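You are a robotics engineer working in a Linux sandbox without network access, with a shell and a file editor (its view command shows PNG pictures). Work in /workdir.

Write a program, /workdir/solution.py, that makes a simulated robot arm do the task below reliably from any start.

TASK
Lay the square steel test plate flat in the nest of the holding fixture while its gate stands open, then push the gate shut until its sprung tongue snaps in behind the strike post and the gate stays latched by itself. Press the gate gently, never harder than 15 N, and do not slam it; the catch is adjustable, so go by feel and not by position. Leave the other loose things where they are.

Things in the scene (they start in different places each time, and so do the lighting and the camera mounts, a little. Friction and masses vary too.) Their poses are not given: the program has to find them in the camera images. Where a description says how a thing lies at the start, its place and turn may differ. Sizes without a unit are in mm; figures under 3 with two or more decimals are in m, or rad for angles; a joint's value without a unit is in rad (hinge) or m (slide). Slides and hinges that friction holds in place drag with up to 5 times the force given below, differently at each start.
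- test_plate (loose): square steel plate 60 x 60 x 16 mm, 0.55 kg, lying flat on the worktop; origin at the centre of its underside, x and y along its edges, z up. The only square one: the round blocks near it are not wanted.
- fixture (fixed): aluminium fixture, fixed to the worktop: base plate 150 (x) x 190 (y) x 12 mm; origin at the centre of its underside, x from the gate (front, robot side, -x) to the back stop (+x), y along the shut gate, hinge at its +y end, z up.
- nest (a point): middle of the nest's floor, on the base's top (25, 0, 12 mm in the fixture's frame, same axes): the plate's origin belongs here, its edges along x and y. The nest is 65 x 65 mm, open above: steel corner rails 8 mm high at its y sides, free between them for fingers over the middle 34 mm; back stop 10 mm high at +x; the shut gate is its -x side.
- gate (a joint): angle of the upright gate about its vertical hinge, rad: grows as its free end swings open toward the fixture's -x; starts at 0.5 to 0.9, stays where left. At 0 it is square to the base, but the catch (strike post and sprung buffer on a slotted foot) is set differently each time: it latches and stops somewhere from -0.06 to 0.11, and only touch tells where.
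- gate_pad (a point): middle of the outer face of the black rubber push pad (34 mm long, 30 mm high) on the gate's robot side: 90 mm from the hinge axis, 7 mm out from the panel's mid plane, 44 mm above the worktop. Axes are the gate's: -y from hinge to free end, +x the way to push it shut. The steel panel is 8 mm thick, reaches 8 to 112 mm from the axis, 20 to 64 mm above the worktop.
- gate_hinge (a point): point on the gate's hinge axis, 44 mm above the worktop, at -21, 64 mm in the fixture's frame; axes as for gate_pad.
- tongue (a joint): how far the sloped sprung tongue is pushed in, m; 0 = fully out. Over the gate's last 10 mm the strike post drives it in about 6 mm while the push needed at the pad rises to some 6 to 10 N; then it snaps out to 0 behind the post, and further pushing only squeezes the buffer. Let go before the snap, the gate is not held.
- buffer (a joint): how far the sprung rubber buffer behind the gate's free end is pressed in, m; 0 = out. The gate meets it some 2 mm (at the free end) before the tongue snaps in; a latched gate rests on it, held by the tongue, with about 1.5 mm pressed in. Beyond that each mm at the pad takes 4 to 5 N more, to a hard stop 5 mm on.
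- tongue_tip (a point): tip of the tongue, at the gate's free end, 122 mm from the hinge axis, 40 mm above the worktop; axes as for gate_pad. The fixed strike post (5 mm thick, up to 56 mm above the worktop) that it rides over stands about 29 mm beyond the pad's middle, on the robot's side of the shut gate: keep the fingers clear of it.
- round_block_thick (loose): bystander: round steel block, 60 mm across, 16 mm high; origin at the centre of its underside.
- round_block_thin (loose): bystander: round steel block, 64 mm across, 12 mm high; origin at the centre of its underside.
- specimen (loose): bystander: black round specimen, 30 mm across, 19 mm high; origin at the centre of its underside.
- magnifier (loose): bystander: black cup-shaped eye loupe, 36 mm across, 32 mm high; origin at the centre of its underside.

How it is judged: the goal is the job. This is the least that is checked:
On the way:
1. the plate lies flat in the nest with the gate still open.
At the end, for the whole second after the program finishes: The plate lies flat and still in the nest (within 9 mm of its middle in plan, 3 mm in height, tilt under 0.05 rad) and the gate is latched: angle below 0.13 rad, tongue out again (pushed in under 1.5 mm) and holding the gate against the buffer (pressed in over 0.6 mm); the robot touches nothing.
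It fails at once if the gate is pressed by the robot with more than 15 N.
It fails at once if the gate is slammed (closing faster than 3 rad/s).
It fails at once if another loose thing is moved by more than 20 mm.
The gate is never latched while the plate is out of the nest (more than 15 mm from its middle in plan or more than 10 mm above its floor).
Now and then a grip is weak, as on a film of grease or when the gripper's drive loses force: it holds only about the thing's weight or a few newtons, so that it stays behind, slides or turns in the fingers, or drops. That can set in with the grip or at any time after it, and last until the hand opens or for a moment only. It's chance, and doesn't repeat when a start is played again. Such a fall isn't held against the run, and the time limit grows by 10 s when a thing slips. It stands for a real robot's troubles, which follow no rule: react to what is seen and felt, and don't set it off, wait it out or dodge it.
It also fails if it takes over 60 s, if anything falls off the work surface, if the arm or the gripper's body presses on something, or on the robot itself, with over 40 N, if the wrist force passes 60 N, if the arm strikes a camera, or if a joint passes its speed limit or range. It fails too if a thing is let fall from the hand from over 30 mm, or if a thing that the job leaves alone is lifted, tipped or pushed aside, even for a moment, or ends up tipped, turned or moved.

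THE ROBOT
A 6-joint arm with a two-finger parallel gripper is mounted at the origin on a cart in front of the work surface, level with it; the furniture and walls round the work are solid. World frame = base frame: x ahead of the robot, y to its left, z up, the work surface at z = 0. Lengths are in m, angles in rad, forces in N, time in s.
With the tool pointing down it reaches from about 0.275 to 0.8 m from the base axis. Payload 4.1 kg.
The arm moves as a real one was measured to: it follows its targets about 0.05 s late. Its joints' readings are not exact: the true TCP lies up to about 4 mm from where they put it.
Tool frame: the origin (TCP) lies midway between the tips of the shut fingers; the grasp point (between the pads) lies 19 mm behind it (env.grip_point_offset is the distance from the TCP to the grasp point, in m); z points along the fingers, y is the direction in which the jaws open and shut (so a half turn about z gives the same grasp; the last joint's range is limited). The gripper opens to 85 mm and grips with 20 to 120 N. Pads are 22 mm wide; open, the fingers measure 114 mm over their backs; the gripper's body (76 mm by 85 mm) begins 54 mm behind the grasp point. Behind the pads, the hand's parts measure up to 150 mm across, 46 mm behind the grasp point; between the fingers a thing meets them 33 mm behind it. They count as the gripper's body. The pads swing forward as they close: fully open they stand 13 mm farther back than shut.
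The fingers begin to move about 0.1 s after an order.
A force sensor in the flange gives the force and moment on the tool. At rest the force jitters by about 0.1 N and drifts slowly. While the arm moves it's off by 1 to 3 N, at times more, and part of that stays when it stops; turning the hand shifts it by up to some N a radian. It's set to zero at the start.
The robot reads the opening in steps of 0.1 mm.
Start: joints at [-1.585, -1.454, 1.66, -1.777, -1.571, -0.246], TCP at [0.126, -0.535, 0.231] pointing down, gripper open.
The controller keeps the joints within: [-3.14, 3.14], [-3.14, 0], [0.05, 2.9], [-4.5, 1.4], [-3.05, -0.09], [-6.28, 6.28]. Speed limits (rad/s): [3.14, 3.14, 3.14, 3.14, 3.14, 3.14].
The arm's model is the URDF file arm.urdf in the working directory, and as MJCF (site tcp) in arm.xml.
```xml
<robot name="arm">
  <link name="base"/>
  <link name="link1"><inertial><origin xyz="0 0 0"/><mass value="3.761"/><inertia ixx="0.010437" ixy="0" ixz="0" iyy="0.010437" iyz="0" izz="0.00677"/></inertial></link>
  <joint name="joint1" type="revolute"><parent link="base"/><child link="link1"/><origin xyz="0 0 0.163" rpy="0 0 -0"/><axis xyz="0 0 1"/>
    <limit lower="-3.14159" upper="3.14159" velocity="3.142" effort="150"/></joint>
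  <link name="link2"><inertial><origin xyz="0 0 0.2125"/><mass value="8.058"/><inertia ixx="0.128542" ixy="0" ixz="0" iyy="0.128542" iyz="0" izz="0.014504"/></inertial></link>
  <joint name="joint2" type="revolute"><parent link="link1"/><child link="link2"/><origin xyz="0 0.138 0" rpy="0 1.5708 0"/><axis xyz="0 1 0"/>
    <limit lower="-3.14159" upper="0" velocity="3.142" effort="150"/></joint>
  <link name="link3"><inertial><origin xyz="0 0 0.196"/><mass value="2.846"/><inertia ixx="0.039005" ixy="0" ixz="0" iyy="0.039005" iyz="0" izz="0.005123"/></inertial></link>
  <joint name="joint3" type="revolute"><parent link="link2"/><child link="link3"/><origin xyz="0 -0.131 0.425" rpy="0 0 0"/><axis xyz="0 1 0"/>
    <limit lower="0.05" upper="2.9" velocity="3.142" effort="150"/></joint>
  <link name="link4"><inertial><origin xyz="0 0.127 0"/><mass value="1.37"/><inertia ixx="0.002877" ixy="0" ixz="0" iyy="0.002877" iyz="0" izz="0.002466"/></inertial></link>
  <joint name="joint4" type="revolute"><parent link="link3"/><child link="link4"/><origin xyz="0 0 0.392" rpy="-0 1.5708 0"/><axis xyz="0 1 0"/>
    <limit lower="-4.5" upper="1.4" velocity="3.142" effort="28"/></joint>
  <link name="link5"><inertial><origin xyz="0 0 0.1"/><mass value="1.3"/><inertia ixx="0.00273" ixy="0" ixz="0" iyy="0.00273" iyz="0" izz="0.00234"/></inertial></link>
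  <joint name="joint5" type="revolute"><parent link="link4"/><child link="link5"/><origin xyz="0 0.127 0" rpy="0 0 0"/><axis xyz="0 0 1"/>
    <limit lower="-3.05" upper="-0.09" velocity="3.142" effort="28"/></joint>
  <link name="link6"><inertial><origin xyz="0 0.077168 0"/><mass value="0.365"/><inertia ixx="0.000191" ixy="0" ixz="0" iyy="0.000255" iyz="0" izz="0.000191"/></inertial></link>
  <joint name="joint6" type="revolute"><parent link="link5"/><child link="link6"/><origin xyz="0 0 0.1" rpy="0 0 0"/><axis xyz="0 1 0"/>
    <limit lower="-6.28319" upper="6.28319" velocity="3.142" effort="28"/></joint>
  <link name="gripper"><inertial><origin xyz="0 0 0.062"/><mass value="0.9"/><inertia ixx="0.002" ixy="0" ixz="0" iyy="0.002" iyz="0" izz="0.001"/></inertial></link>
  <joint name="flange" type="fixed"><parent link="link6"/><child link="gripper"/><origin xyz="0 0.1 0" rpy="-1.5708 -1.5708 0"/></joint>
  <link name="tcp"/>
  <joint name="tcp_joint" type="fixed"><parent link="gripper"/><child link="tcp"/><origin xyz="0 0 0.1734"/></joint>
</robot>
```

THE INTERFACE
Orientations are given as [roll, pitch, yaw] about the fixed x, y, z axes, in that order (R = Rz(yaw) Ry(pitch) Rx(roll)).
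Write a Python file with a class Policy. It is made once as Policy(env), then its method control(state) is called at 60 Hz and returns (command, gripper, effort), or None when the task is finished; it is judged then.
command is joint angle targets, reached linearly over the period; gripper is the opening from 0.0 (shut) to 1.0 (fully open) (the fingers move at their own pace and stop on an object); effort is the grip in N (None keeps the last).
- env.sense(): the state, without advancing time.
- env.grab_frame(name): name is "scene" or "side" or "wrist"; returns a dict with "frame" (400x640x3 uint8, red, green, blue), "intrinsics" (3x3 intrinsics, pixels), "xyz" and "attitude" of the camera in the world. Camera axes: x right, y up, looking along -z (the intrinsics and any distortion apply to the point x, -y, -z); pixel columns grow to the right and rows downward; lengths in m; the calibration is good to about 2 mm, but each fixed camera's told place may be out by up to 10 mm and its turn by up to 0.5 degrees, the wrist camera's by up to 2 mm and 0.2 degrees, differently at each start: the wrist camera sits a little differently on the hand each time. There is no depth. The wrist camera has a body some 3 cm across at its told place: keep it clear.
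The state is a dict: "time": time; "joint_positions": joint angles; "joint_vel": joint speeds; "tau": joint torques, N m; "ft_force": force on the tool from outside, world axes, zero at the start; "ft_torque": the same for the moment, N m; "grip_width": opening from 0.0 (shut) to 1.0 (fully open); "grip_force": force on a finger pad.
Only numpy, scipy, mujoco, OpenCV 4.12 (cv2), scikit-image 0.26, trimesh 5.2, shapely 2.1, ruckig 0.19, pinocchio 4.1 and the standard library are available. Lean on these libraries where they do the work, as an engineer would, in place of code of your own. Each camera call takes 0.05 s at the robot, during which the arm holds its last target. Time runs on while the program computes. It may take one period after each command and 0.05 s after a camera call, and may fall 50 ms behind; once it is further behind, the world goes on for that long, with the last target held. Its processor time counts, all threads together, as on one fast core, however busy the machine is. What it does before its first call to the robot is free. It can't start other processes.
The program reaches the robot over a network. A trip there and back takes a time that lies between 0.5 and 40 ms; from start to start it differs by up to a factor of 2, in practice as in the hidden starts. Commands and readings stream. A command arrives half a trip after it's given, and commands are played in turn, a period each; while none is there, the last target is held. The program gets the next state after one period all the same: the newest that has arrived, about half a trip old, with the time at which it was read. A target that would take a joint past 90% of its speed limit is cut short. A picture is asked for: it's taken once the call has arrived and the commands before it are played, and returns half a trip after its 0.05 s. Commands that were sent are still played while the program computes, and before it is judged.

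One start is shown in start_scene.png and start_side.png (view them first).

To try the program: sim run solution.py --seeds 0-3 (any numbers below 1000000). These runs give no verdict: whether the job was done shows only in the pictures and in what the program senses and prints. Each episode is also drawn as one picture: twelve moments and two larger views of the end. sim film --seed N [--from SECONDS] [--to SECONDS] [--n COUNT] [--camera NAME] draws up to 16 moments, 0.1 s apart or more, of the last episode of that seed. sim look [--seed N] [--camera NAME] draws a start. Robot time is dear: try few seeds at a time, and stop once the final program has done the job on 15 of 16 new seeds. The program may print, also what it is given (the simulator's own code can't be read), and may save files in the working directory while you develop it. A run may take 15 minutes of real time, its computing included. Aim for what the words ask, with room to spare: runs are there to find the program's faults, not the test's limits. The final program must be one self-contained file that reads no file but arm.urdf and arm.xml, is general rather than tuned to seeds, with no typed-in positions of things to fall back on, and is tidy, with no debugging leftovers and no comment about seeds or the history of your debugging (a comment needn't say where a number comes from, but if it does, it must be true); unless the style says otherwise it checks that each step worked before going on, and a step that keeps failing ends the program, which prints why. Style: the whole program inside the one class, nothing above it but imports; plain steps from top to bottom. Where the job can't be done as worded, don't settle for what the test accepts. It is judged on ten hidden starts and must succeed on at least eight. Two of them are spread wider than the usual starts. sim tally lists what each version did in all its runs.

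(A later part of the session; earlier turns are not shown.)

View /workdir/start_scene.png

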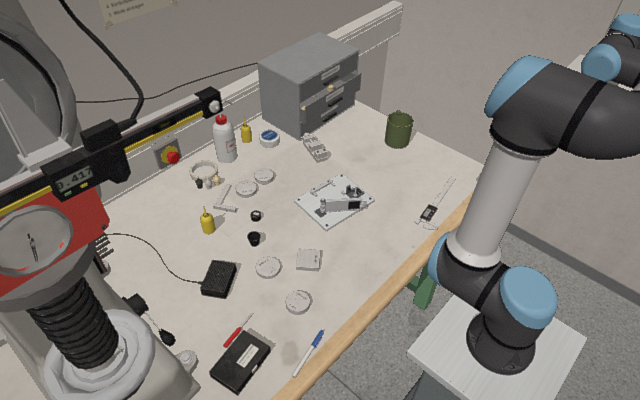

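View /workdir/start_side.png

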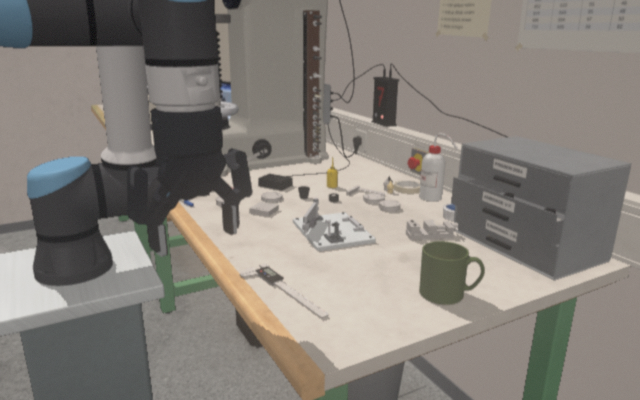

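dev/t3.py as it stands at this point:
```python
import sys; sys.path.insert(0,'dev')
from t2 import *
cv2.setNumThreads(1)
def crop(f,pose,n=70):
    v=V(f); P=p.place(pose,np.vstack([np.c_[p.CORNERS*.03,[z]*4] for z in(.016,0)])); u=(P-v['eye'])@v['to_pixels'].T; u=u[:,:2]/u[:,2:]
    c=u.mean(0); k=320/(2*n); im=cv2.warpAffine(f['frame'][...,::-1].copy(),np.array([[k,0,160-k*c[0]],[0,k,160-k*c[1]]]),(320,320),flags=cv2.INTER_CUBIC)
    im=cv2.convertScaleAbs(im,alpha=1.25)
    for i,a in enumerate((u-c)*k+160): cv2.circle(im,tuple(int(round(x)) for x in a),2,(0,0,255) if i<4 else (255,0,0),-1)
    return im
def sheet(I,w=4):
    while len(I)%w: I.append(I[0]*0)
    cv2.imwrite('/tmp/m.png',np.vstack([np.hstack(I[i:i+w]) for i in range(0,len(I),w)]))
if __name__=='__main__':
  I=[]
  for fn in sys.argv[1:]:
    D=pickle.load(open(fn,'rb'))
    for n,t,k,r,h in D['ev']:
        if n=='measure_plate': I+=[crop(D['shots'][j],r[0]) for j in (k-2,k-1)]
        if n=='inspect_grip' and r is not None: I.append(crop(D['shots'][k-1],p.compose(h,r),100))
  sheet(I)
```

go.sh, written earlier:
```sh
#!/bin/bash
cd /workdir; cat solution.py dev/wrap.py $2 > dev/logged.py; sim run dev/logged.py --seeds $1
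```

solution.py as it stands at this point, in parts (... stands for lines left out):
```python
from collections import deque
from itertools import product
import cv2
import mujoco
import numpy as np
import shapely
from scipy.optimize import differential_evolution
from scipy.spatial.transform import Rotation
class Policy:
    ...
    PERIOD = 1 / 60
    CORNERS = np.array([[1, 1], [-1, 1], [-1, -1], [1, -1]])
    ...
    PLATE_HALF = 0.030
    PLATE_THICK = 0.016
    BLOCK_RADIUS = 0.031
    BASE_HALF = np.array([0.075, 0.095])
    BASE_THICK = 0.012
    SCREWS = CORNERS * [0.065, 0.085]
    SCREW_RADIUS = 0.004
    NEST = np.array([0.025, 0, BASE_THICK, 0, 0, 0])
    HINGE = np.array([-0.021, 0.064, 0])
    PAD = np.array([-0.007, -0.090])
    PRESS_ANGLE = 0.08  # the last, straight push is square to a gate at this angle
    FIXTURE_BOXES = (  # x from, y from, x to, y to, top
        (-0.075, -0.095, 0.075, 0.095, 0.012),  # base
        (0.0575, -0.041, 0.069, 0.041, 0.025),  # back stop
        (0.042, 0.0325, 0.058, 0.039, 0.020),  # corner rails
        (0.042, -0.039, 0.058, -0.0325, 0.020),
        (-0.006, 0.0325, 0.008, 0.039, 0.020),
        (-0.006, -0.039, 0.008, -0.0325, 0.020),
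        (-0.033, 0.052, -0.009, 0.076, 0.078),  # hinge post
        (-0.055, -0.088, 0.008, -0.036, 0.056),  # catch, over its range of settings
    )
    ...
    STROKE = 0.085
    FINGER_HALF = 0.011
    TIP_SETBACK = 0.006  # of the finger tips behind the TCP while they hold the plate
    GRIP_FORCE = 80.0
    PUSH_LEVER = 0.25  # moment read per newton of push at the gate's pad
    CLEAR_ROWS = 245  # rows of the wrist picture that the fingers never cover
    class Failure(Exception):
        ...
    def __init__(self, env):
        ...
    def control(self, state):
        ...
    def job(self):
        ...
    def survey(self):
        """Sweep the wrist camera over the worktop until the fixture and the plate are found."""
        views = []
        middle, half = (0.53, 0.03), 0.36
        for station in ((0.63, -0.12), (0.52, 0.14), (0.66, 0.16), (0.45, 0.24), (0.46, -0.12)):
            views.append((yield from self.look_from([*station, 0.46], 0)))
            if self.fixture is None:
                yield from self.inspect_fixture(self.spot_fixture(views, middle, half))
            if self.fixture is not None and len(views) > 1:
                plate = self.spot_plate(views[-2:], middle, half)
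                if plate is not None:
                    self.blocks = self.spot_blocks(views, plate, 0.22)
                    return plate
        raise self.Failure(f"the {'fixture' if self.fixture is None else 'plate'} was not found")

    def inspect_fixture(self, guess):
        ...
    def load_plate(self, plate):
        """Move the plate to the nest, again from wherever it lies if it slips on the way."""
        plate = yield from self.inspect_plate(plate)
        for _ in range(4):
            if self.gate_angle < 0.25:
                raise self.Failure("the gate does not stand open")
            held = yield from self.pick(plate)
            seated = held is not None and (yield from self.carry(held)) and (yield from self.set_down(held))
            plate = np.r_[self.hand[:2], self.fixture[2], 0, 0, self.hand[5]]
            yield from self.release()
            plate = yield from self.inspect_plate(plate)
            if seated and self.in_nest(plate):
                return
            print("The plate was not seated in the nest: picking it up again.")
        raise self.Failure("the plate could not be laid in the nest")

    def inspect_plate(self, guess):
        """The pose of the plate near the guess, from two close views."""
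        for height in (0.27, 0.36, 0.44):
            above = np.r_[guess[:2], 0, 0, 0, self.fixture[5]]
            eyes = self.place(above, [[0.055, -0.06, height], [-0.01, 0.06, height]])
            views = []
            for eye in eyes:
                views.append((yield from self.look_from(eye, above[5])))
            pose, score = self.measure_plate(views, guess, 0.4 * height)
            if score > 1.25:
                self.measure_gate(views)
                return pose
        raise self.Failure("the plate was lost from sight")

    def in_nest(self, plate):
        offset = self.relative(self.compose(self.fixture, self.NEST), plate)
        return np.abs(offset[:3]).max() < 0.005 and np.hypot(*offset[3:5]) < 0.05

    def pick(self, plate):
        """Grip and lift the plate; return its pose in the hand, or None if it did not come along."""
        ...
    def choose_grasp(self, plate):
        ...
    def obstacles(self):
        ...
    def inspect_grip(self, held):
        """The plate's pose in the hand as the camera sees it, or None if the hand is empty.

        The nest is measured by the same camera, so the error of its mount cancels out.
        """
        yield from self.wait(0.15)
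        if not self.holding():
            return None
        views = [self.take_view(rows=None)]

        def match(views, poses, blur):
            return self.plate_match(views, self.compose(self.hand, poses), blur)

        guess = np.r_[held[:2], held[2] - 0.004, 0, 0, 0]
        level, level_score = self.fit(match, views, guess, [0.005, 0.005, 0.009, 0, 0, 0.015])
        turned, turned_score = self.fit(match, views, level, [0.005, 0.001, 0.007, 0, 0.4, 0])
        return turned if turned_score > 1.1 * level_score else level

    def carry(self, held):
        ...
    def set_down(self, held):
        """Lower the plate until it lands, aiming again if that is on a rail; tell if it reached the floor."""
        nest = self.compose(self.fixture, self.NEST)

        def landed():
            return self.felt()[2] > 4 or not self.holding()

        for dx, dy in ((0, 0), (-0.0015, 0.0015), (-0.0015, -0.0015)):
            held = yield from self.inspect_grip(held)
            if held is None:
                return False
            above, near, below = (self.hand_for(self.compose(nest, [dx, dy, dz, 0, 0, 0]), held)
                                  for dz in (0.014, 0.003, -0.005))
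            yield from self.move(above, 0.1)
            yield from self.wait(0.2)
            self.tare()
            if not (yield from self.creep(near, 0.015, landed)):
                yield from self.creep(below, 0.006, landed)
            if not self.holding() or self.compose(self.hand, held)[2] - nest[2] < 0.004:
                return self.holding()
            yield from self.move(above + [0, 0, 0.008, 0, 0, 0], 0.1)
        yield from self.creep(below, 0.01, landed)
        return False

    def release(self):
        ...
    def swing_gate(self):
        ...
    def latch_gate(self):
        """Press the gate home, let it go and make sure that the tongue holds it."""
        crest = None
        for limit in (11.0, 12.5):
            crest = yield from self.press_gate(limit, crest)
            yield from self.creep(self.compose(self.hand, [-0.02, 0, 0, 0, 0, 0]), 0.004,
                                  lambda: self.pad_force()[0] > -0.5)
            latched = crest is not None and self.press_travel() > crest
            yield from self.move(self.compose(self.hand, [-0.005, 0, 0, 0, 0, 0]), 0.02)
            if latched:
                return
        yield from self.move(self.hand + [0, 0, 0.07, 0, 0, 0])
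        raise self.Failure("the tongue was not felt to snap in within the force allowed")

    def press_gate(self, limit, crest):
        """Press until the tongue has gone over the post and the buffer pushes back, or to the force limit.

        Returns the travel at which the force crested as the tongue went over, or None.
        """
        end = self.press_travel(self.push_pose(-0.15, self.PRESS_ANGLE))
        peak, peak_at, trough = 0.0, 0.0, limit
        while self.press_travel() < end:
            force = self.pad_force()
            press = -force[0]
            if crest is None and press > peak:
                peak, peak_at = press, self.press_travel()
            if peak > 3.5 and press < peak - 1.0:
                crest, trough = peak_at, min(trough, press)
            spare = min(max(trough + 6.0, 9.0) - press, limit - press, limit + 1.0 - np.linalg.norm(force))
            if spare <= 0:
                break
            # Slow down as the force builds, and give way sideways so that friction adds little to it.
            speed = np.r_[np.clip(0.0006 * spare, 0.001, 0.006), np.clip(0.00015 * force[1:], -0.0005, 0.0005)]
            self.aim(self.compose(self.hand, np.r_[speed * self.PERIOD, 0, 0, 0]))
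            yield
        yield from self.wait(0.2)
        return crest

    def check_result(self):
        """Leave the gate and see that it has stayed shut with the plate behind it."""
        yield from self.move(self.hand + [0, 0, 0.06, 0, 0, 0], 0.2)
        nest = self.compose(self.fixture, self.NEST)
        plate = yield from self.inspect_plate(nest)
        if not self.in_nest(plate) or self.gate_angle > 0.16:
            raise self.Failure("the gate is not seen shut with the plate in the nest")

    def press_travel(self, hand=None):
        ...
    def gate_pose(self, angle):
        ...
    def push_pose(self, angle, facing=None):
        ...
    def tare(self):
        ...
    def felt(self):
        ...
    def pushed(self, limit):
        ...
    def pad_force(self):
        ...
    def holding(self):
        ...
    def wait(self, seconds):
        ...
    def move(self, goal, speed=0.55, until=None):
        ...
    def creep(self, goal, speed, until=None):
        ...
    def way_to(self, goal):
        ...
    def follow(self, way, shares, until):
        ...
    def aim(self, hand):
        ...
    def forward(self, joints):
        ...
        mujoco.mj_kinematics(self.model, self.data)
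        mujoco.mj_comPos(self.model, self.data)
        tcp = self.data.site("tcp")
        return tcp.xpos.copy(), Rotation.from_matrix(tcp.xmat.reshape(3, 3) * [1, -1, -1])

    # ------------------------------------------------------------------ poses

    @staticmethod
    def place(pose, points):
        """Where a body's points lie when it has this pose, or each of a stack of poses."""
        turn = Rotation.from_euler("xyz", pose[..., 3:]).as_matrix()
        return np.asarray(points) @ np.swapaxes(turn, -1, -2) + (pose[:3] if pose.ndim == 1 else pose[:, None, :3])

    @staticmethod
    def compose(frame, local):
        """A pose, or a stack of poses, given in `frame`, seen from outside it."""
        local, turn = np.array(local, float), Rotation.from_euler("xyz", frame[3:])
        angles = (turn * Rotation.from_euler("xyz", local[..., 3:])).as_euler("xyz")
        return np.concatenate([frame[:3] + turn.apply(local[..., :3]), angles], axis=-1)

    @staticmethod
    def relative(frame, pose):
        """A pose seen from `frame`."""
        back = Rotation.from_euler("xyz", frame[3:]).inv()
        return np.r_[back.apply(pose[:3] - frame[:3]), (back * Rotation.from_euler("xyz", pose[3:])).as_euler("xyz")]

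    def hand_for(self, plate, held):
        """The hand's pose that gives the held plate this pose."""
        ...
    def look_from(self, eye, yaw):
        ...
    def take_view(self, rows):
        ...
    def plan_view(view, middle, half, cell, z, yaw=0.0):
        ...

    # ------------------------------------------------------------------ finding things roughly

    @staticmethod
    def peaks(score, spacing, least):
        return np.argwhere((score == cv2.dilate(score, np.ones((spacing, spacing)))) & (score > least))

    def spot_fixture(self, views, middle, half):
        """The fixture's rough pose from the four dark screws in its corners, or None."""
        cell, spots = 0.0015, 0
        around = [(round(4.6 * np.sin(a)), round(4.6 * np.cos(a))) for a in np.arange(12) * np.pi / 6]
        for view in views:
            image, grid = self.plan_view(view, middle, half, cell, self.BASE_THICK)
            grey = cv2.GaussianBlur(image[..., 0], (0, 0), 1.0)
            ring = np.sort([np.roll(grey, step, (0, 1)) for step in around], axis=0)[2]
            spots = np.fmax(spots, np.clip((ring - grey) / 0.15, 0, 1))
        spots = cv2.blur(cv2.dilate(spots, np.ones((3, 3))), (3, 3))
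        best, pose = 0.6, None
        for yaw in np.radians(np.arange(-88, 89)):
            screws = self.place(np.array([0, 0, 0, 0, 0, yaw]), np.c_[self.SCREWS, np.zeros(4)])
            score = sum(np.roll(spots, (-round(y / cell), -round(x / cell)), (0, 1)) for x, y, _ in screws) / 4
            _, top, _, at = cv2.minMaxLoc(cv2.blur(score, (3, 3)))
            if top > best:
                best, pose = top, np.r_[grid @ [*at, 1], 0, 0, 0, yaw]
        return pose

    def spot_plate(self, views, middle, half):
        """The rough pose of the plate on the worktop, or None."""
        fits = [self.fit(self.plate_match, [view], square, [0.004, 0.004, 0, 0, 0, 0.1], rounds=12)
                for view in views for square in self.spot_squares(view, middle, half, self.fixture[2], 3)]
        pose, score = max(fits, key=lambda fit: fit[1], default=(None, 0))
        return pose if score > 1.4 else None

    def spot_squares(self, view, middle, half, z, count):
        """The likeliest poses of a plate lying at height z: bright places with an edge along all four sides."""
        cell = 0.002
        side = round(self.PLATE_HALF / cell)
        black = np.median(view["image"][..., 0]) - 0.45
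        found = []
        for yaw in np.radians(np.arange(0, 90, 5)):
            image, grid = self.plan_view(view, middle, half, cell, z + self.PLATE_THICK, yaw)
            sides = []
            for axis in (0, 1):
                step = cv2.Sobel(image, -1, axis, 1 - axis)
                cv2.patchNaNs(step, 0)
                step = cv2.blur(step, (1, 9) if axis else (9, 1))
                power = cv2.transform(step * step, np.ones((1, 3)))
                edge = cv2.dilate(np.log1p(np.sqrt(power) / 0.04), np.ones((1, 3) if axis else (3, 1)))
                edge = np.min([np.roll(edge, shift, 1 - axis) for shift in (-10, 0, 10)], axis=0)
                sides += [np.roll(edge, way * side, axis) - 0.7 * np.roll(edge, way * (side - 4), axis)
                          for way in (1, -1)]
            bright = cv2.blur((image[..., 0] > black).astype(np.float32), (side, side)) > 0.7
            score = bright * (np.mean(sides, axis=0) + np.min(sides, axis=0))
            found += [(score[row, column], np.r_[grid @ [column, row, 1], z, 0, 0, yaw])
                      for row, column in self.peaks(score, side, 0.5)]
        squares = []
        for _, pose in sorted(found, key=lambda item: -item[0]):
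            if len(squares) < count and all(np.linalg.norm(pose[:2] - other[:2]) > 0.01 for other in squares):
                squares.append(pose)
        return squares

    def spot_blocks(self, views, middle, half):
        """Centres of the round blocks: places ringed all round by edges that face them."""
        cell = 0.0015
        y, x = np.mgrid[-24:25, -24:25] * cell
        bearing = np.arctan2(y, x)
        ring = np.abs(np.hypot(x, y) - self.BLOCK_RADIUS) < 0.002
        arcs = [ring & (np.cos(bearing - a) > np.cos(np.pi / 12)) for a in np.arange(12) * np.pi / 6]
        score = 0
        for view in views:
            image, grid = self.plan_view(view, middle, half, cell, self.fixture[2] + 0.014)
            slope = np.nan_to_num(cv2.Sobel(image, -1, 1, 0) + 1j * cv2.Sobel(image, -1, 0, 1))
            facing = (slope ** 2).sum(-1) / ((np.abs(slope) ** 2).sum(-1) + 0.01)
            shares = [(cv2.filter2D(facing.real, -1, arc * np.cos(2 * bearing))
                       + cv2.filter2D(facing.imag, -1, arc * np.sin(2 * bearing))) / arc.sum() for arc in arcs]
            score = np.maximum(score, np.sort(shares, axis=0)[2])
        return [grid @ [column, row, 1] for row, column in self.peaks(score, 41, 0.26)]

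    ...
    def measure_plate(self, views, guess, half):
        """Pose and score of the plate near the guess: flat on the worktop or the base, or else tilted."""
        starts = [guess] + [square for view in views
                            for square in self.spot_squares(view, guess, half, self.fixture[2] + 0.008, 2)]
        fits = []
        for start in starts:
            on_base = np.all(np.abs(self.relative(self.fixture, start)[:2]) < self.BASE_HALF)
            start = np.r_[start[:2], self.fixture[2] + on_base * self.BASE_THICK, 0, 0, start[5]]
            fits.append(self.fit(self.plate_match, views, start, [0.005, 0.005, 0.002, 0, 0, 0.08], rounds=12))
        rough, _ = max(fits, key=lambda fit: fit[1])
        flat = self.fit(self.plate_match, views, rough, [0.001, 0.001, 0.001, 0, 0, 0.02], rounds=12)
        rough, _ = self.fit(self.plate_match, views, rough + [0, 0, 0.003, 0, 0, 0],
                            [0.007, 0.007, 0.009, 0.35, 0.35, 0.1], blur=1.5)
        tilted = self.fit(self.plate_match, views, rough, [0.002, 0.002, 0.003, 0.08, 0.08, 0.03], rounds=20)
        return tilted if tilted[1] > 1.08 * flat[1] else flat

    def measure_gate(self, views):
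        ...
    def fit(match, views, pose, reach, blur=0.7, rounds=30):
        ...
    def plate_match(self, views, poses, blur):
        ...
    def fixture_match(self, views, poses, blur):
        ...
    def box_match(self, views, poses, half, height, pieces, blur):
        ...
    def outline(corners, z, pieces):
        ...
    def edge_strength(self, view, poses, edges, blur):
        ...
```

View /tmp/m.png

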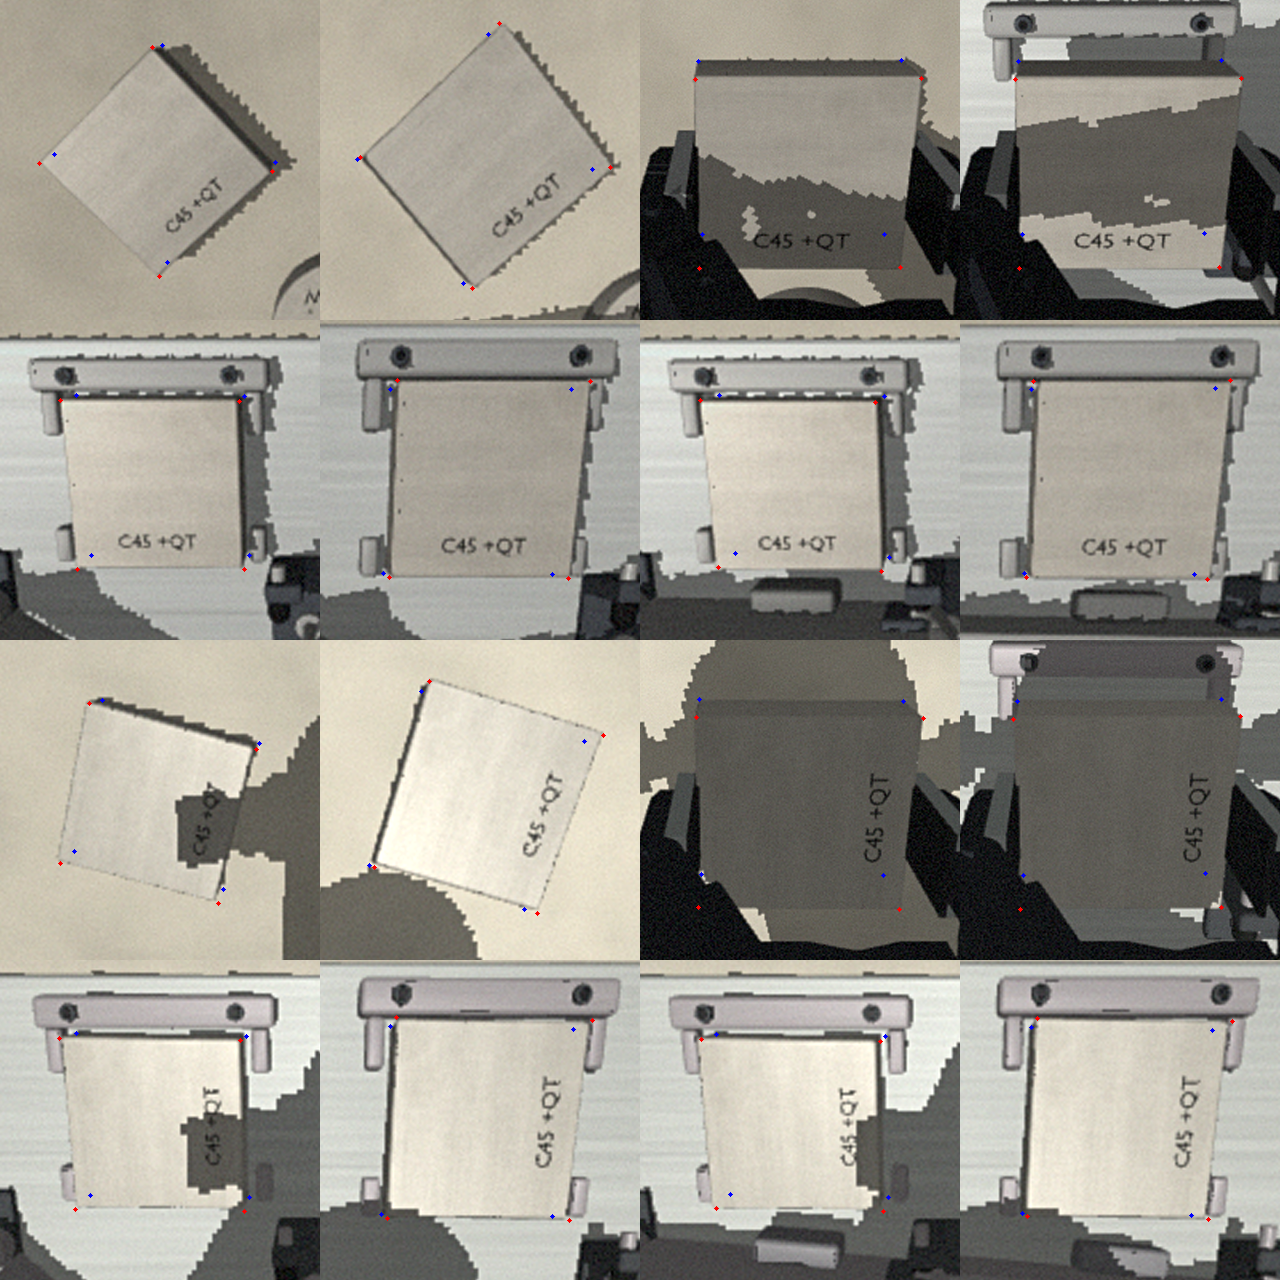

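```bash
cd /workdir; cat > dev/ed.py <<'E'
s=open('solution.py').read()
def rep(a,b):
    global s
    assert s.count(a)==1,a
    s=s.replace(a,b)
def span(a,b,new):
    global s
    i=s.index(a); j=s.index(b,i); s=s[:i]+new+s[j:]
def save(): open('solution.py','w').write(s)
E
PYTHONPATH=dev python - <<'E'
from ed import *
rep("        return tilted if tilted[1] > 1.08 * flat[1] else flat\n",'''        return self.flat_or_tilted(flat, tilted)

    @staticmethod
    def flat_or_tilted(flat, tilted):
        """Choose between two fits; a slighter tilt than that of a plate on a rail is taken for noise."""
        return tilted if np.hypot(*tilted[0][3:5]) > 0.09 and tilted[1] > 1.08 * flat[1] else flat
''')
span("        level, level_score =","    def carry",'''        flat = self.fit(match, views, guess, [0.005, 0.005, 0.009, 0, 0, 0])
        tilted = self.fit(match, views, guess, [0.007, 0.005, 0.009, 0, 0.45, 0], rounds=45)
        return self.flat_or_tilted(flat, tilted)[0]

''')
span("                plate = self.spot_plate(","        raise self.Failure(f\"the {'fix",'''                for guess in self.spot_plate(views[-2:], middle, half):
                    plate = yield from self.inspect_plate(guess)
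                    if plate is not None:
                        self.blocks = self.spot_blocks(views, plate, 0.22)
                        return plate
''')
rep('''slips on the way."""
        plate = yield from self.inspect_plate(plate)
''','''slips on the way."""
''')
rep('''            plate = np.r_[self.hand[:2], self.fixture[2], 0, 0, self.hand[5]]
            yield from self.release()
            plate = yield from self.inspect_plate(plate)
''','''            yield from self.release()
            plate = yield from self.find_plate_again()
''')
span("    def inspect_plate","    def in_nest",'''    def find_plate_again(self):
        """Look for the plate under the hand, from ever higher up."""
        guess = self.hand
        for height in (0.27, 0.35, 0.43):
            plate = yield from self.inspect_plate(guess, height)
            if plate is not None:
                return plate
        raise self.Failure("the plate was lost from sight")

    def inspect_plate(self, guess, height=0.27):
        """The pose of the plate near the guess, from two views at this height, or None."""
        below = np.r_[guess[:2], 0, 0, 0, self.fixture[5]]
        views = []
        for eye in self.place(below, [[0.055, -0.06, height], [-0.01, 0.06, height]]):
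            views.append((yield from self.look_from(eye, below[5])))
        self.measure_gate(views)
        pose, score = self.measure_plate(views, guess, 0.4 * height)
        return pose if score > 1.4 else None

''')
rep('''        nest = self.compose(self.fixture, self.NEST)
        plate = yield from self.inspect_plate(nest)
        if not''','''        plate = yield from self.inspect_plate(self.compose(self.fixture, self.NEST))
        if plate is None or not''')
rep('"""The rough pose of the plate on the worktop, or None."""','"""Rough poses that the plate may have on the worktop, the likeliest first."""')
span("        pose, score = max(fits, key=lambda fit: fit[1], default","    def spot_squares",'''        return self.best_apart([fit for fit in fits if fit[1] > 1.35], 2, 0.04)

''')
span("            found += [(score[row, column]","    def spot_blocks",'''            found += [(np.r_[grid @ [column, row, 1], z, 0, 0, yaw], score[row, column])
                      for row, column in self.peaks(score, side, 0.5)]
        return self.best_apart(found, count, 0.01)

''')
rep("    def spot_fixture",'''    @staticmethod
    def best_apart(fits, count, spacing):
        """The best few of some scored poses, no two of them close together."""
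        poses = []
        for pose, _ in sorted(fits, key=lambda fit: -fit[1]):
            if len(poses) < count and all(np.linalg.norm(pose[:2] - other[:2]) > spacing for other in poses):
                poses.append(pose)
        return poses

    def spot_fixture''')
rep("for limit in (11.0, 12.5)","for limit in (11.5, 13.0)")
rep("limit + 1.0 - np","limit + 0.7 - np")
rep("self.press_travel() > crest\n","self.press_travel() > crest + 0.001\n")
rep('''            if crest is None and press > peak:''','''            if crest is not None and self.press_travel() > crest + 0.008:  # too far back to have been the tongue
                crest, peak, trough = None, 0.0, limit
            if crest is None and press > peak:''')
rep("peak > 3.5 and press < peak - 1.0","peak > 3.5 and press < peak - 1.2")
rep("max(trough + 6.0, 9.0)","max(trough + 6.5, 9.5)")
save()
E
cat > dev/drop.py <<'E'

Logged = Policy
class Policy(Logged):
    """Fault injection: lets go of the plate once on the way."""
    n=0
    def control(s, st):
        r=super().control(st)
        if r is None or s.fixture is None: return r
        y=min(CASES,key=lambda c:np.hypot(*(s.fixture[:2]-c[:2])))[2]
        rel=s.relative(s.fixture,s.hand)
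        if s.n==0 and st['grip_force']>40 and rel[2]>.025 and rel[1]<y: s.n=1; print('DROP',st['time'],rel)
        if 0<s.n<9: s.n+=1; return r[0],.064/.085,r[2]
        return r
CASES=[(.6145,-.0734,.105),(.6152,-.1153,.05),(.5672,-.0254,.02),(.6309,-.0805,.075)]
E
dev/go.sh 2-5 dev/drop.py
```

```text
seed 2: ran (42.88 s, 2.62 s of it while the program computed)
  peaks (forces smoothed over 0.04 s; joint_speed as a share of its limit): {'wrist_N': 15.66, 'joint_speed': 0.57}
  printed:
    3.2 measure_gate (0.62, 2.32)
    3.2 inspect_fixture (array([ 0.6146, -0.0735, -0.0013,  0.    ,  0.    , -0.2092]), 0.6199999999999997, 2.181252211332321)
    4.4 spot_plate ([array([ 0.531 ,  0.1681, -0.0013,  0.    ,  0.    ,  0.5282])], array([1.81, 1.19, 1.1 , 1.79, 1.  , 1.01]))
    6.6 measure_gate (0.61, 2.38)
    6.6 measure_plate (array([-0.1575,  0.2191, -0.0143,  0.    ,  0.    ,  0.744 ]), 'flat/tilt', 2.16, 2.15)
    6.6 spot_blocks 2
    6.6 choose_grasp (array([ 0.5305,  0.1683, -0.0056,  0.    ,  0.    ,  0.5348]), 0.076)
    11.1 inspect_grip (array([-0.0013,  0.0004,  0.0015,  0.    ,  0.    ,  0.    ]), 2.33, 2.47, 0.03)
    DROP 12.9917 [0.0349 0.1022 0.0418 0.     0.     0.    ]
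    13.3 carry False
    15.6 measure_gate (0.61, 1.9)
    15.6 measure_plate (array([ 0.0057,  0.0648, -0.0018,  0.    ,  0.    ,  1.6715]), 'flat/tilt', 1.9, 2.02)
    The plate was not seated in the nest: picking it up again.
    15.6 choose_grasp (array([ 0.6581, -0.0165,  0.0118,  0.    ,  0.    , -0.1085]), 0.076)
    19.5 inspect_grip (array([-0.0008, -0.0002,  0.0011,  0.    ,  0.    ,  0.    ]), 1.71, 1.86, 0.043)
    20.8 carry True
    21.0 inspect_grip (array([-0.0002, -0.0006, -0.0016,  0.    ,  0.    ,  0.    ]), 1.59, 1.63, -0.04)
    22.7 set_down [0.0002 0.0006 0.0021 0.     0.     0.    ]
    25.1 measure_gate (0.61, 2.11)
    25.1 measure_plate (array([ 0.0002,  0.0001, -0.0013,  0.    ,  0.    , -0.0003]), 'flat/tilt', 2.24, 2.41)
    30.2 swing_gate None
    38.0 press_gate -0.013321440747877476
    39.1 latch_gate None
    41.2 measure_gate (0.01, 2.64)
    41.2 measure_plate (array([ 0.0006,  0.0001, -0.0019,  0.    ,  0.    ,  0.0009]), 'flat/tilt', 2.28, 2.44)
    Done: the plate is in the nest and the gate is latched.
    data/r011.pkl
seed 3: ran (41.91 s, 2.78 s of it while the program computed)
  peaks (forces smoothed over 0.04 s; joint_speed as a share of its limit): {'wrist_N': 14.51, 'joint_speed': 0.46}
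  printed:
    3.2 measure_gate (0.8, 1.5)
    3.2 inspect_fixture (array([ 0.6152, -0.1153, -0.0002,  0.    ,  0.    ,  0.0386]), 0.7999999999999996, 2.1002903282642365)
    4.6 spot_plate ([array([ 0.489 ,  0.205 , -0.0002,  0.    ,  0.    ,  1.3378]), array([ 0.5809, -0.0534, -0.0002,  0.    ,  0.    ,  0.0711])], array([2.26, 0.98, 1.31, 1.84, 1.48, 0.97]))
    6.7 measure_gate (0.8, 0.59)
    6.7 measure_plate (array([-0.1385,  0.3217, -0.0128,  0.    ,  0.    ,  1.3097]), 'flat/tilt', 2.0, 2.03)
    6.7 spot_blocks 2
    6.7 choose_grasp (array([ 0.4894,  0.2018, -0.003 ,  0.    ,  0.    , -0.2225]), 0.076)
    10.9 inspect_grip (array([ 0.0001,  0.0005, -0.0004,  0.    ,  0.    ,  0.    ]), 1.46, 1.47, 0.27)
    DROP 13.3333 [ 0.0296  0.0499  0.041   0.      0.     -0.    ]
    13.7 carry False
    15.9 measure_gate (0.8, 1.2)
    15.9 measure_plate (array([ 0.0003, -0.0025, -0.0004,  0.    ,  0.    , -0.0011]), 'flat/tilt', 2.03, 2.1)
    The plate was not seated in the nest: picking it up again.
    15.9 choose_grasp (array([ 0.6406, -0.1168,  0.0094,  0.    ,  0.    ,  0.0375]), 0.076)
    19.8 inspect_grip (array([-0.0005,  0.0004, -0.0017,  0.    ,  0.    ,  0.    ]), 1.53, 1.59, 0.038)
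    20.2 carry True
    20.3 inspect_grip (array([-0.0004,  0.0004, -0.0018,  0.    ,  0.    ,  0.    ]), 1.43, 1.54, 0.036)
    22.7 set_down [ 0.0004 -0.0004 -0.0013  0.      0.     -0.    ]
    25.1 measure_gate (0.8, 1.19)
    25.1 measure_plate (array([ 0.    , -0.0006, -0.0015,  0.    ,  0.    , -0.0042]), 'flat/tilt', 2.03, 2.12)
    31.2 swing_gate None
    37.1 press_gate -0.02152146811162325
    38.1 latch_gate None
    40.1 measure_gate (0.08, 2.05)
    40.1 measure_plate (array([ 0.    , -0.0005, -0.001 ,  0.    ,  0.    , -0.0041]), 'flat/tilt', 2.01, 2.11)
    Done: the plate is in the nest and the gate is latched.
    data/r009.pkl
seed 4: ran (42.93 s, 2.57 s of it while the program computed)
  peaks (forces smoothed over 0.04 s; joint_speed as a share of its limit): {'wrist_N': 15.4, 'joint_speed': 0.5}
  printed:
    3.2 measure_gate (0.84, 2.08)
    3.2 inspect_fixture (array([ 0.5673, -0.0255, -0.003 ,  0.    ,  0.    , -0.2116]), 0.8399999999999995, 2.0039559602737427)
    4.3 spot_plate ([array([ 0.4654,  0.2099, -0.003 ,  0.    ,  0.    ,  0.0899])], array([2.1 , 1.1 , 0.89, 1.85, 1.31, 0.98]))
    6.5 measure_gate (0.84, 1.96)
    6.5 measure_plate (array([-0.172 ,  0.2063, -0.0112,  0.    ,  0.    ,  0.2928]), 'flat/tilt', 1.88, 1.92)
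    6.5 spot_blocks 2
    6.5 choose_grasp (array([ 0.4669,  0.2071, -0.0042,  0.    ,  0.    ,  0.0811]), 0.076)
    10.6 inspect_grip (array([-0.0002,  0.0003, -0.0012,  0.    ,  0.    ,  0.    ]), 1.8, 1.96, 0.056)
    DROP 12.8417 [ 0.0275  0.0173  0.0401  0.      0.     -0.    ]
    13.1 carry True
    13.2 inspect_grip None
    13.2 set_down [ 0.0012 -0.0003  0.0272  0.      0.     -0.    ]
    15.5 measure_gate (0.83, 1.55)
    15.5 measure_plate (array([-0.0008, -0.0005, -0.0005,  0.    ,  0.    ,  1.6253]), 'flat/tilt', 2.24, 2.29)
    The plate was not seated in the nest: picking it up again.
    15.5 choose_grasp (array([ 0.5909, -0.0311,  0.0065,  0.    ,  0.    , -0.1572]), 0.076)
    19.4 inspect_grip (array([-0.0003,  0.0003, -0.0001,  0.    ,  0.    ,  0.    ]), 2.0, 2.15, 0.037)
    19.8 carry True
    19.9 inspect_grip (array([-0.0003,  0.0002, -0.0001,  0.    ,  0.    ,  0.    ]), 1.87, 2.14, 0.057)
    22.1 set_down [ 0.0003 -0.0002 -0.0016  0.      0.     -0.    ]
    24.4 measure_gate (0.84, 1.66)
    24.4 measure_plate (array([-0.0002, -0.0007, -0.001 ,  0.    ,  0.    ,  0.002 ]), 'flat/tilt', 2.3, 2.42)
    30.8 swing_gate None
    38.0 press_gate -0.015011605788510062
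    39.1 latch_gate None
    41.2 measure_gate (0.01, 2.28)
    41.2 measure_plate (array([-0.0004,  0.0011, -0.0008,  0.    ,  0.    ,  1.5738]), 'flat/tilt', 2.3, 2.37)
    Done: the plate is in the nest and the gate is latched.
    data/r010.pkl
seed 5: ran (40.65 s, 2.67 s of it while the program computed)
  peaks (forces smoothed over 0.04 s; joint_speed as a share of its limit): {'wrist_N': 14.16, 'joint_speed': 0.77}
  printed:
    3.2 measure_gate (0.52, 2.36)
    3.2 inspect_fixture (array([ 0.6309, -0.0805, -0.0033,  0.    ,  0.    , -0.112 ]), 0.5199999999999997, 2.081789031624794)
    4.5 spot_plate ([array([ 0.4078,  0.2541, -0.0033,  0.    ,  0.    ,  0.406 ]), array([ 0.6829, -0.0244, -0.0033,  0.    ,  0.    ,  1.4848])], array([1.46, 1.03, 1.04, 1.64, 1.32, 1.02]))
    6.7 measure_gate (0.52, 0.5)
    6.7 measure_plate (array([-0.2833,  0.307 , -0.012 ,  0.    ,  0.    ,  0.5222]), 'flat/tilt', 1.95, 2.01)
    6.7 spot_blocks 2
    6.7 choose_grasp (array([ 0.4086,  0.2534, -0.0052,  0.    ,  0.    ,  0.4101]), 0.076)
    11.0 inspect_grip (array([-0.    , -0.0004,  0.0002,  0.    ,  0.    ,  0.    ]), 2.09, 2.24, 0.05)
    DROP 13.925 [0.0312 0.0703 0.0414 0.     0.     0.    ]
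    14.2 carry False
    16.6 measure_gate (0.51, 2.28)
    16.6 measure_plate (array([0.0008, 0.0186, 0.0028, 0.    , 0.    , 1.5777]), 'flat/tilt', 1.91, 2.01)
    The plate was not seated in the nest: picking it up again.
    16.6 choose_grasp (array([ 0.6587, -0.0649,  0.0096,  0.    ,  0.    , -0.1052]), 0.076)
    20.4 inspect_grip (array([-0.0013, -0.0007, -0.0027,  0.    ,  0.    ,  0.    ]), 1.68, 1.78, 0.112)
    21.6 carry True
    21.8 inspect_grip (array([-0.0025, -0.0002, -0.0047,  0.    ,  0.2315,  0.    ]), 1.75, 1.91, 0.232)
    23.2 set_down [ 0.0013  0.0002  0.0079  0.     -0.2315  0.    ]
    25.6 measure_gate (0.52, 2.27)
    25.6 measure_plate (array([-0.0022, -0.0009, -0.0015,  0.    ,  0.    , -0.0551]), 'flat/tilt', 2.13, 2.12)
    30.3 swing_gate None
    35.9 press_gate -0.023820582003871115
    36.8 latch_gate None
    38.9 measure_gate (0.1, 2.64)
    38.9 measure_plate (array([-0.0003, -0.0006,  0.0027,  0.    ,  0.    ,  1.5524]), 'flat/tilt', 2.11, 2.15)
    Done: the plate is in the nest and the gate is latched.
    data/r008.pkl
seed 2 drawn, picture: /workdir/pics/film_13_2.png
seed 3 drawn, picture: /workdir/pics/film_13_3.png
seed 4 drawn, picture: /workdir/pics/film_13_4.png
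seed 5 drawn, picture: /workdir/pics/film_13_5.png
4 run
```

```bash
cd /workdir; python dev/t3.py data/r008.pkl data/r011.pkl
```

View /tmp/m.png

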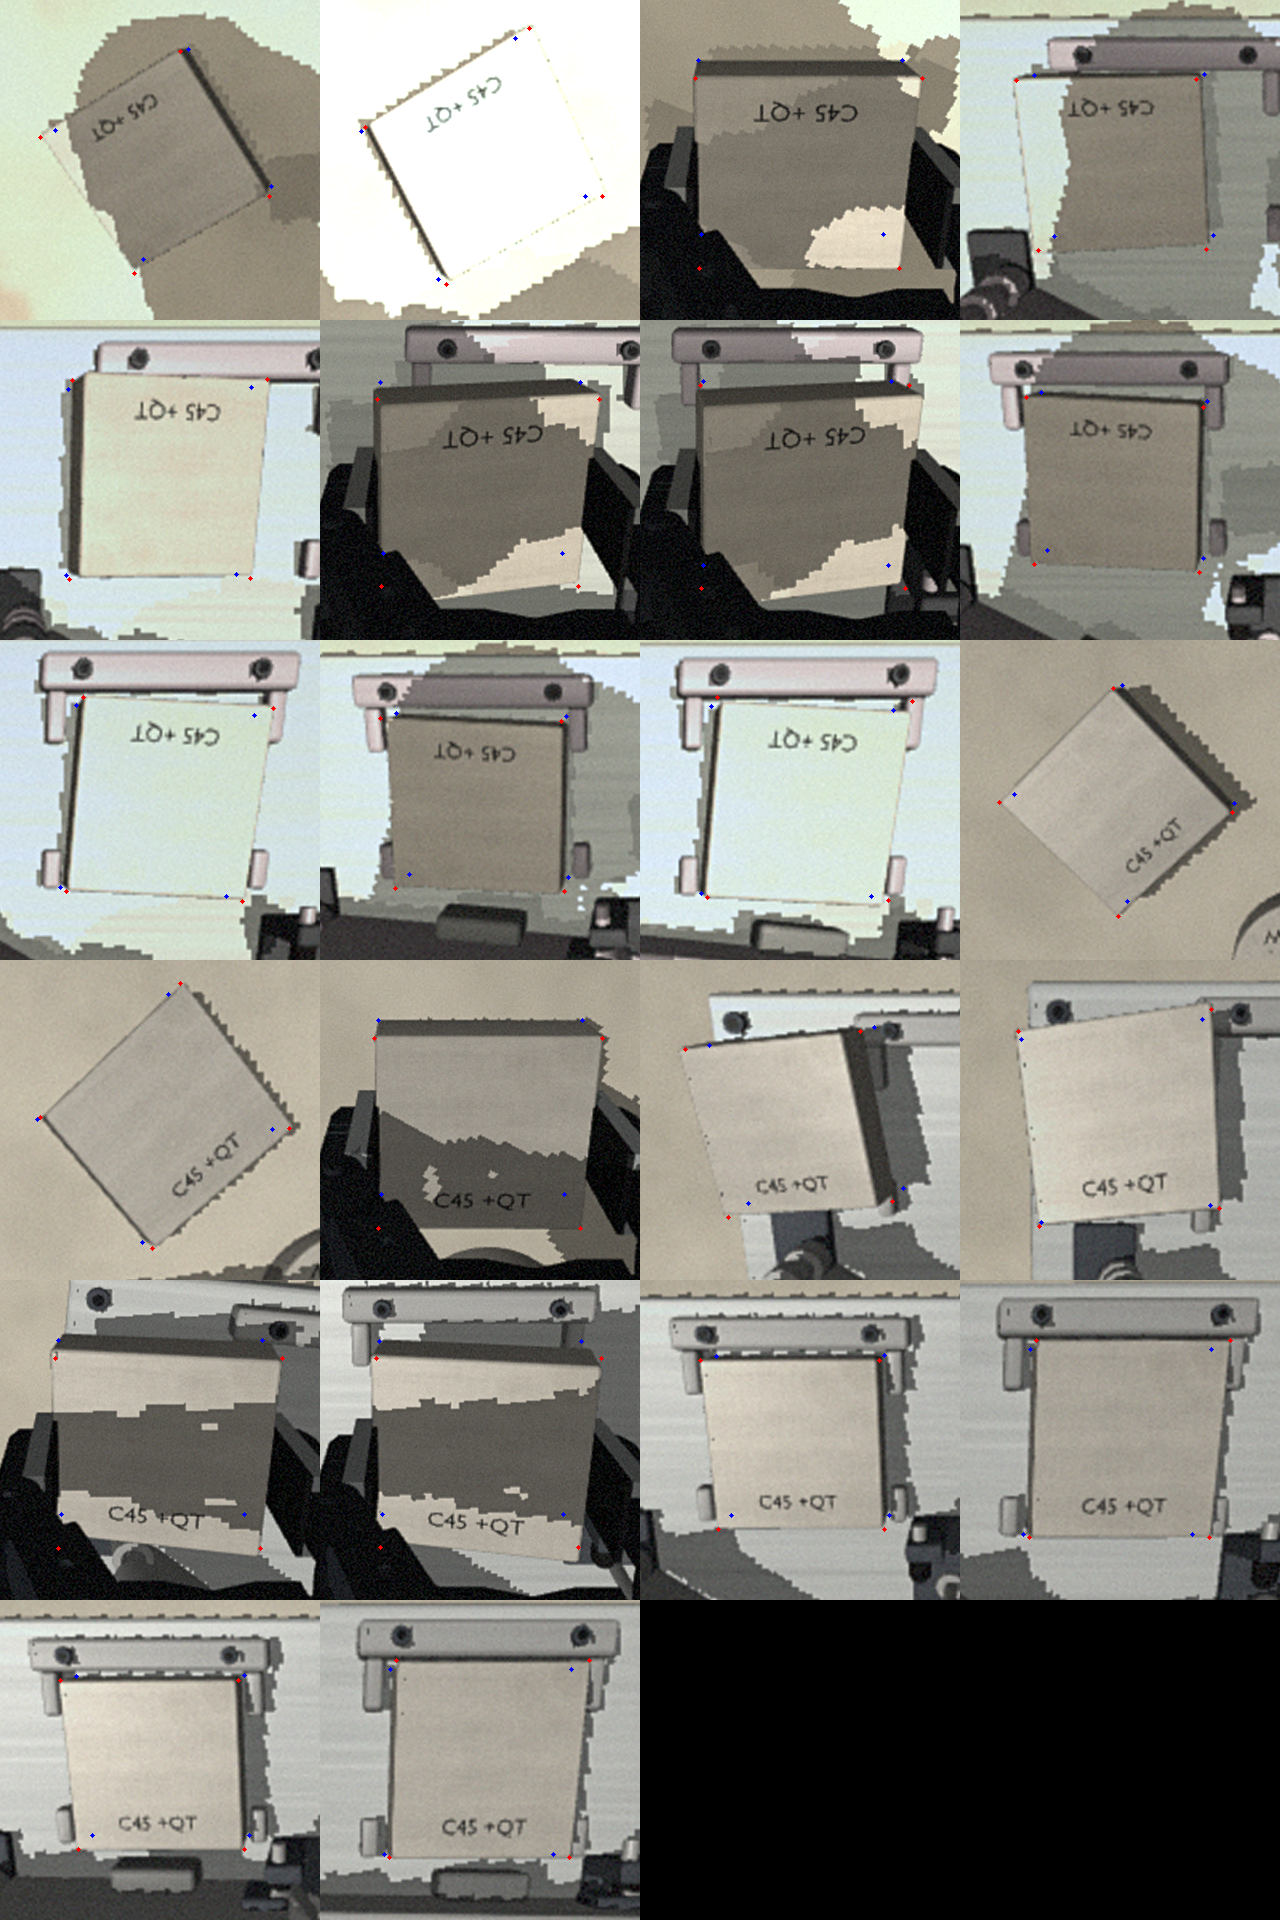

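```bash
cd /workdir; cat > dev/t4.py <<'E'
import sys; sys.path.insert(0,'dev')
from t3 import *
from multiprocessing import Pool
def job(fn):
    out=[]
    D=pickle.load(open(fn,'rb')); p.fixture=D['fixture']
    for n,t,k,r,h in D['ev']:
      for ins in (0,.0005):
        O=Policy.outline
        p.outline=lambda c,z,n_: O(c*(1-ins/.03) if z>0 else c,z if z>0 else ins,n_)
        if n=='measure_plate':
            W=[V(D['shots'][j]) for j in (k-2,k-1)]; g=r[0]*[1,1,1,0,0,1]
            a=p.fit(p.plate_match,W,g,[.003,.003,.003,0,0,.03])
            b=p.fit(p.plate_match,W,g+[0,0,.003,0,0,0],[.007,.007,.009,.35,.35,.1],rounds=70)
            out.append(f'{fn[5:9]} {t:.0f} {ins} M {a[1]:.2f} {b[1]:.2f} zflat {a[0][2]-p.fixture[2]:.4f} {p.relative(p.fixture,b[0])}')
        if n=='inspect_grip' and r is not None:
            W=[V(D['shots'][k-1],None)]; m=lambda v,q,b:p.plate_match(v,p.compose(h,q),b); g=np.r_[0,0,-.003,0,0,0]
            a=p.fit(m,W,g,[.005,.005,.009,0,0,0])
            b=p.fit(m,W,g,[.007,.005,.009,.3,.45,.05],rounds=70)
            out.append(f'{fn[5:9]} {t:.0f} {ins}    H {a[1]:.2f} {b[1]:.2f} {a[0][:3]} {b[0]}')
    return '\n'.join(out)
print('\n'.join(Pool(4).map(job,sys.argv[1:])))
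E
OMP_NUM_THREADS=1 python dev/t4.py data/r00[89].pkl data/r01[01].pkl
```

```text
r008 7 0 M 1.96 2.01 zflat 0.0000 [-0.2575  0.3066 -0.002   0.0959 -0.0388  0.5284]
r008 7 0.0005 M 2.04 2.06 zflat 0.0014 [-0.2575  0.3071  0.0012  0.0364 -0.0068  0.5198]
r008 11 0    H 2.09 2.34 [ 0.     -0.0004  0.0003] [-0.0006 -0.0001 -0.0009  0.0294  0.0333  0.001 ]
r008 11 0.0005    H 2.08 2.31 [0.0008 0.0001 0.0017] [0.0007 0.0003 0.0014 0.0286 0.0367 0.    ]
r008 17 0 M 1.96 2.14 zflat 0.0163 [ 0.0256  0.0196  0.0168  0.0456 -0.2039  1.5599]
r008 17 0.0005 M 1.78 2.13 zflat 0.0173 [ 0.0277  0.0199  0.0206 -0.0476 -0.1991  1.5828]
r008 20 0    H 1.68 1.97 [-0.0013 -0.0007 -0.0027] [-0.0064 -0.0022 -0.0087 -0.1209  0.4102  0.0195]
r008 20 0.0005    H 1.66 1.98 [-0.0004 -0.0005 -0.001 ] [-0.0054 -0.0019 -0.0066 -0.1237  0.4182  0.0199]
r008 22 0    H 1.75 2.26 [-0.0017 -0.0008 -0.0033] [-0.0024 -0.0002 -0.0037 -0.0031  0.0353  0.045 ]
r008 22 0.0005    H 1.74 2.17 [-0.0004 -0.0004 -0.0011] [-0.0005  0.002   0.0018  0.1704  0.0628  0.0103]
r008 26 0 M 2.13 2.26 zflat 0.0103 [ 0.024  -0.0013  0.0139 -0.0826  0.0808 -0.0335]
r008 26 0.0005 M 2.25 2.26 zflat 0.0135 [ 0.0241 -0.0011  0.0151 -0.0234  0.0227 -0.0426]
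r008 39 0 M 2.11 2.24 zflat 0.0146 [ 0.023  -0.0001  0.0108  0.0066 -0.0734  1.5107]
r008 39 0.0005 M 2.28 2.30 zflat 0.0132 [ 0.0241 -0.0007  0.0133 -0.0067  0.0015  1.5189]
r009 7 0 M 2.00 2.04 zflat -0.0008 [-0.1137  0.322  -0.0013  0.0026 -0.0248  1.3027]
r009 7 0.0005 M 1.97 2.01 zflat 0.0004 [-0.1121  0.3223  0.0035  0.0026 -0.0042  1.3045]
r009 11 0    H 1.46 1.53 [ 0.0001  0.0005 -0.0004] [-0.0022 -0.0011 -0.0038 -0.0537  0.2951 -0.0032]
r009 11 0.0005    H 1.45 1.61 [0.0012 0.0008 0.0015] [ 0.0003 -0.0002  0.0002 -0.0342  0.0345  0.0018]
r009 16 0 M 2.03 2.11 zflat 0.0116 [ 0.0251 -0.0021  0.009   0.0658 -0.0049 -0.0035]
r009 16 0.0005 M 2.17 2.17 zflat 0.0102 [ 0.0259 -0.0023  0.01    0.0079  0.0089 -0.0024]
r009 20 0    H 1.53 1.66 [-0.0005  0.0004 -0.0016] [-0.0012  0.     -0.0028 -0.046   0.0257  0.0072]
r009 20 0.0005    H 1.53 1.53 [0.0005 0.0007 0.0003] [-0.002  -0.0022 -0.005  -0.2214  0.2905 -0.0142]
r009 20 0    H 1.44 1.48 [-0.0003  0.0004 -0.0017] [-0.0025 -0.0016 -0.0043 -0.1592  0.2835  0.0097]
r009 20 0.0005    H 1.42 1.60 [0.0008 0.0007 0.0002] [-0.0011  0.0001 -0.0017 -0.0432  0.0587  0.0312]
r009 25 0 M 2.03 2.13 zflat 0.0104 [ 0.026   0.0008  0.0086  0.0687 -0.0175  0.0003]
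r009 25 0.0005 M 2.21 2.21 zflat 0.0100 [0.0255 0.0006 0.0101 0.0053 0.0036 0.    ]
r009 40 0 M 2.01 2.14 zflat 0.0111 [ 0.0256  0.0008  0.0085  0.0666 -0.0045  0.0055]
r009 40 0.0005 M 2.25 2.25 zflat 0.0104 [ 0.0254  0.0006  0.0103 -0.0043 -0.0046  0.0045]
r010 6 0 M 1.88 1.94 zflat 0.0009 [-0.1463  0.2069  0.0002 -0.0457 -0.0613  0.2924]
r010 6 0.0005 M 2.04 2.04 zflat 0.0028 [-0.147   0.2066  0.0027 -0.0077  0.0054  0.2929]
r010 11 0    H 1.80 1.74 [-0.0002  0.0003 -0.0013] [-0.0069  0.0015  0.0006  0.0839  0.3889 -0.0014]
r010 11 0.0005    H 1.78 1.98 [0.001  0.0007 0.0009] [-0.0006  0.0005 -0.001   0.0059  0.0578 -0.0016]
r010 16 0 M 2.25 2.29 zflat 0.0114 [ 0.025  -0.0007  0.0124 -0.0496  0.0095  1.6244]
r010 16 0.0005 M 2.33 2.34 zflat 0.0120 [ 0.0239 -0.0005  0.012   0.0286 -0.0037  1.6258]
r010 19 0    H 2.00 2.19 [-0.0003  0.0003 -0.0001] [-0.001   0.0003 -0.0007  0.0098  0.0357 -0.0053]
r010 19 0.0005    H 1.97 2.21 [0.0008 0.0006 0.0019] [ 0.0002  0.0007  0.0014  0.0111  0.0356 -0.0047]
r010 20 0    H 1.87 2.14 [-0.0001  0.0003 -0.    ] [-0.0016  0.0001 -0.002   0.0044  0.0428  0.005 ]
r010 20 0.0005    H 1.86 2.18 [0.0009 0.0006 0.002 ] [-0.0014  0.0002 -0.0008 -0.0061  0.0718  0.0087]
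r010 24 0 M 2.31 2.42 zflat 0.0111 [0.0246 0.0006 0.0102 0.0696 0.0013 0.    ]
r010 24 0.0005 M 2.39 2.39 zflat 0.0117 [ 0.025   0.0003  0.0121  0.014  -0.0142  0.0011]
r010 41 0 M 2.30 2.40 zflat 0.0112 [ 0.0255  0.0003  0.0106 -0.0504  0.0569  1.5746]
r010 41 0.0005 M 2.34 2.36 zflat 0.0118 [ 0.0254  0.0003  0.0113 -0.0229 -0.002   1.5704]
r011 7 0 M 2.16 2.24 zflat -0.0023 [-0.1322  0.2186 -0.0022 -0.0541  0.014   0.7438]
r011 7 0.0005 M 2.28 2.28 zflat -0.0008 [-0.1322  0.2186 -0.0007  0.0068  0.0352  0.7396]
r011 11 0    H 2.33 2.48 [-0.0014  0.0004  0.0014] [-0.002   0.0001  0.0004  0.0075  0.0276 -0.0026]
r011 11 0.0005    H 2.31 2.48 [-0.0001  0.0008  0.0036] [-0.0012  0.0004  0.0018  0.0044  0.0364  0.    ]
r011 16 0 M 1.90 2.03 zflat 0.0102 [ 0.0328  0.0629  0.0156 -0.0798  0.2232  1.6766]
r011 16 0.0005 M 1.97 2.21 zflat 0.0128 [ 0.0324  0.0632  0.0166 -0.0543  0.1994  1.6822]
r011 20 0    H 1.71 2.50 [-0.0008 -0.0002  0.0011] [-0.0021 -0.0022 -0.002  -0.1431  0.0418 -0.0122]
r011 20 0.0005    H 1.75 2.48 [0.0004 0.0002 0.0032] [ 0.0001 -0.0017  0.0012 -0.1814  0.0159  0.0134]
r011 21 0    H 1.59 2.32 [-0.0002 -0.0006 -0.0015] [-0.0011 -0.0019 -0.0013 -0.1565  0.0229  0.0009]
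r011 21 0.0005    H 1.57 2.32 [ 0.0009 -0.0003  0.0004] [ 0.     -0.0014  0.001  -0.1492  0.0179  0.0036]
r011 25 0 M 2.26 2.42 zflat 0.0094 [ 0.0257 -0.0003  0.0099 -0.0771 -0.0458  0.0077]
r011 25 0.0005 M 2.42 2.47 zflat 0.0116 [ 0.0258 -0.0004  0.011  -0.0355 -0.026  -0.0019]
r011 41 0 M 2.29 2.45 zflat 0.0102 [ 0.0257 -0.0004  0.0097 -0.0847 -0.021   0.0054]
r011 41 0.0005 M 2.54 2.56 zflat 0.0109 [ 0.0259 -0.0001  0.011  -0.0118 -0.0007  0.0015]
```

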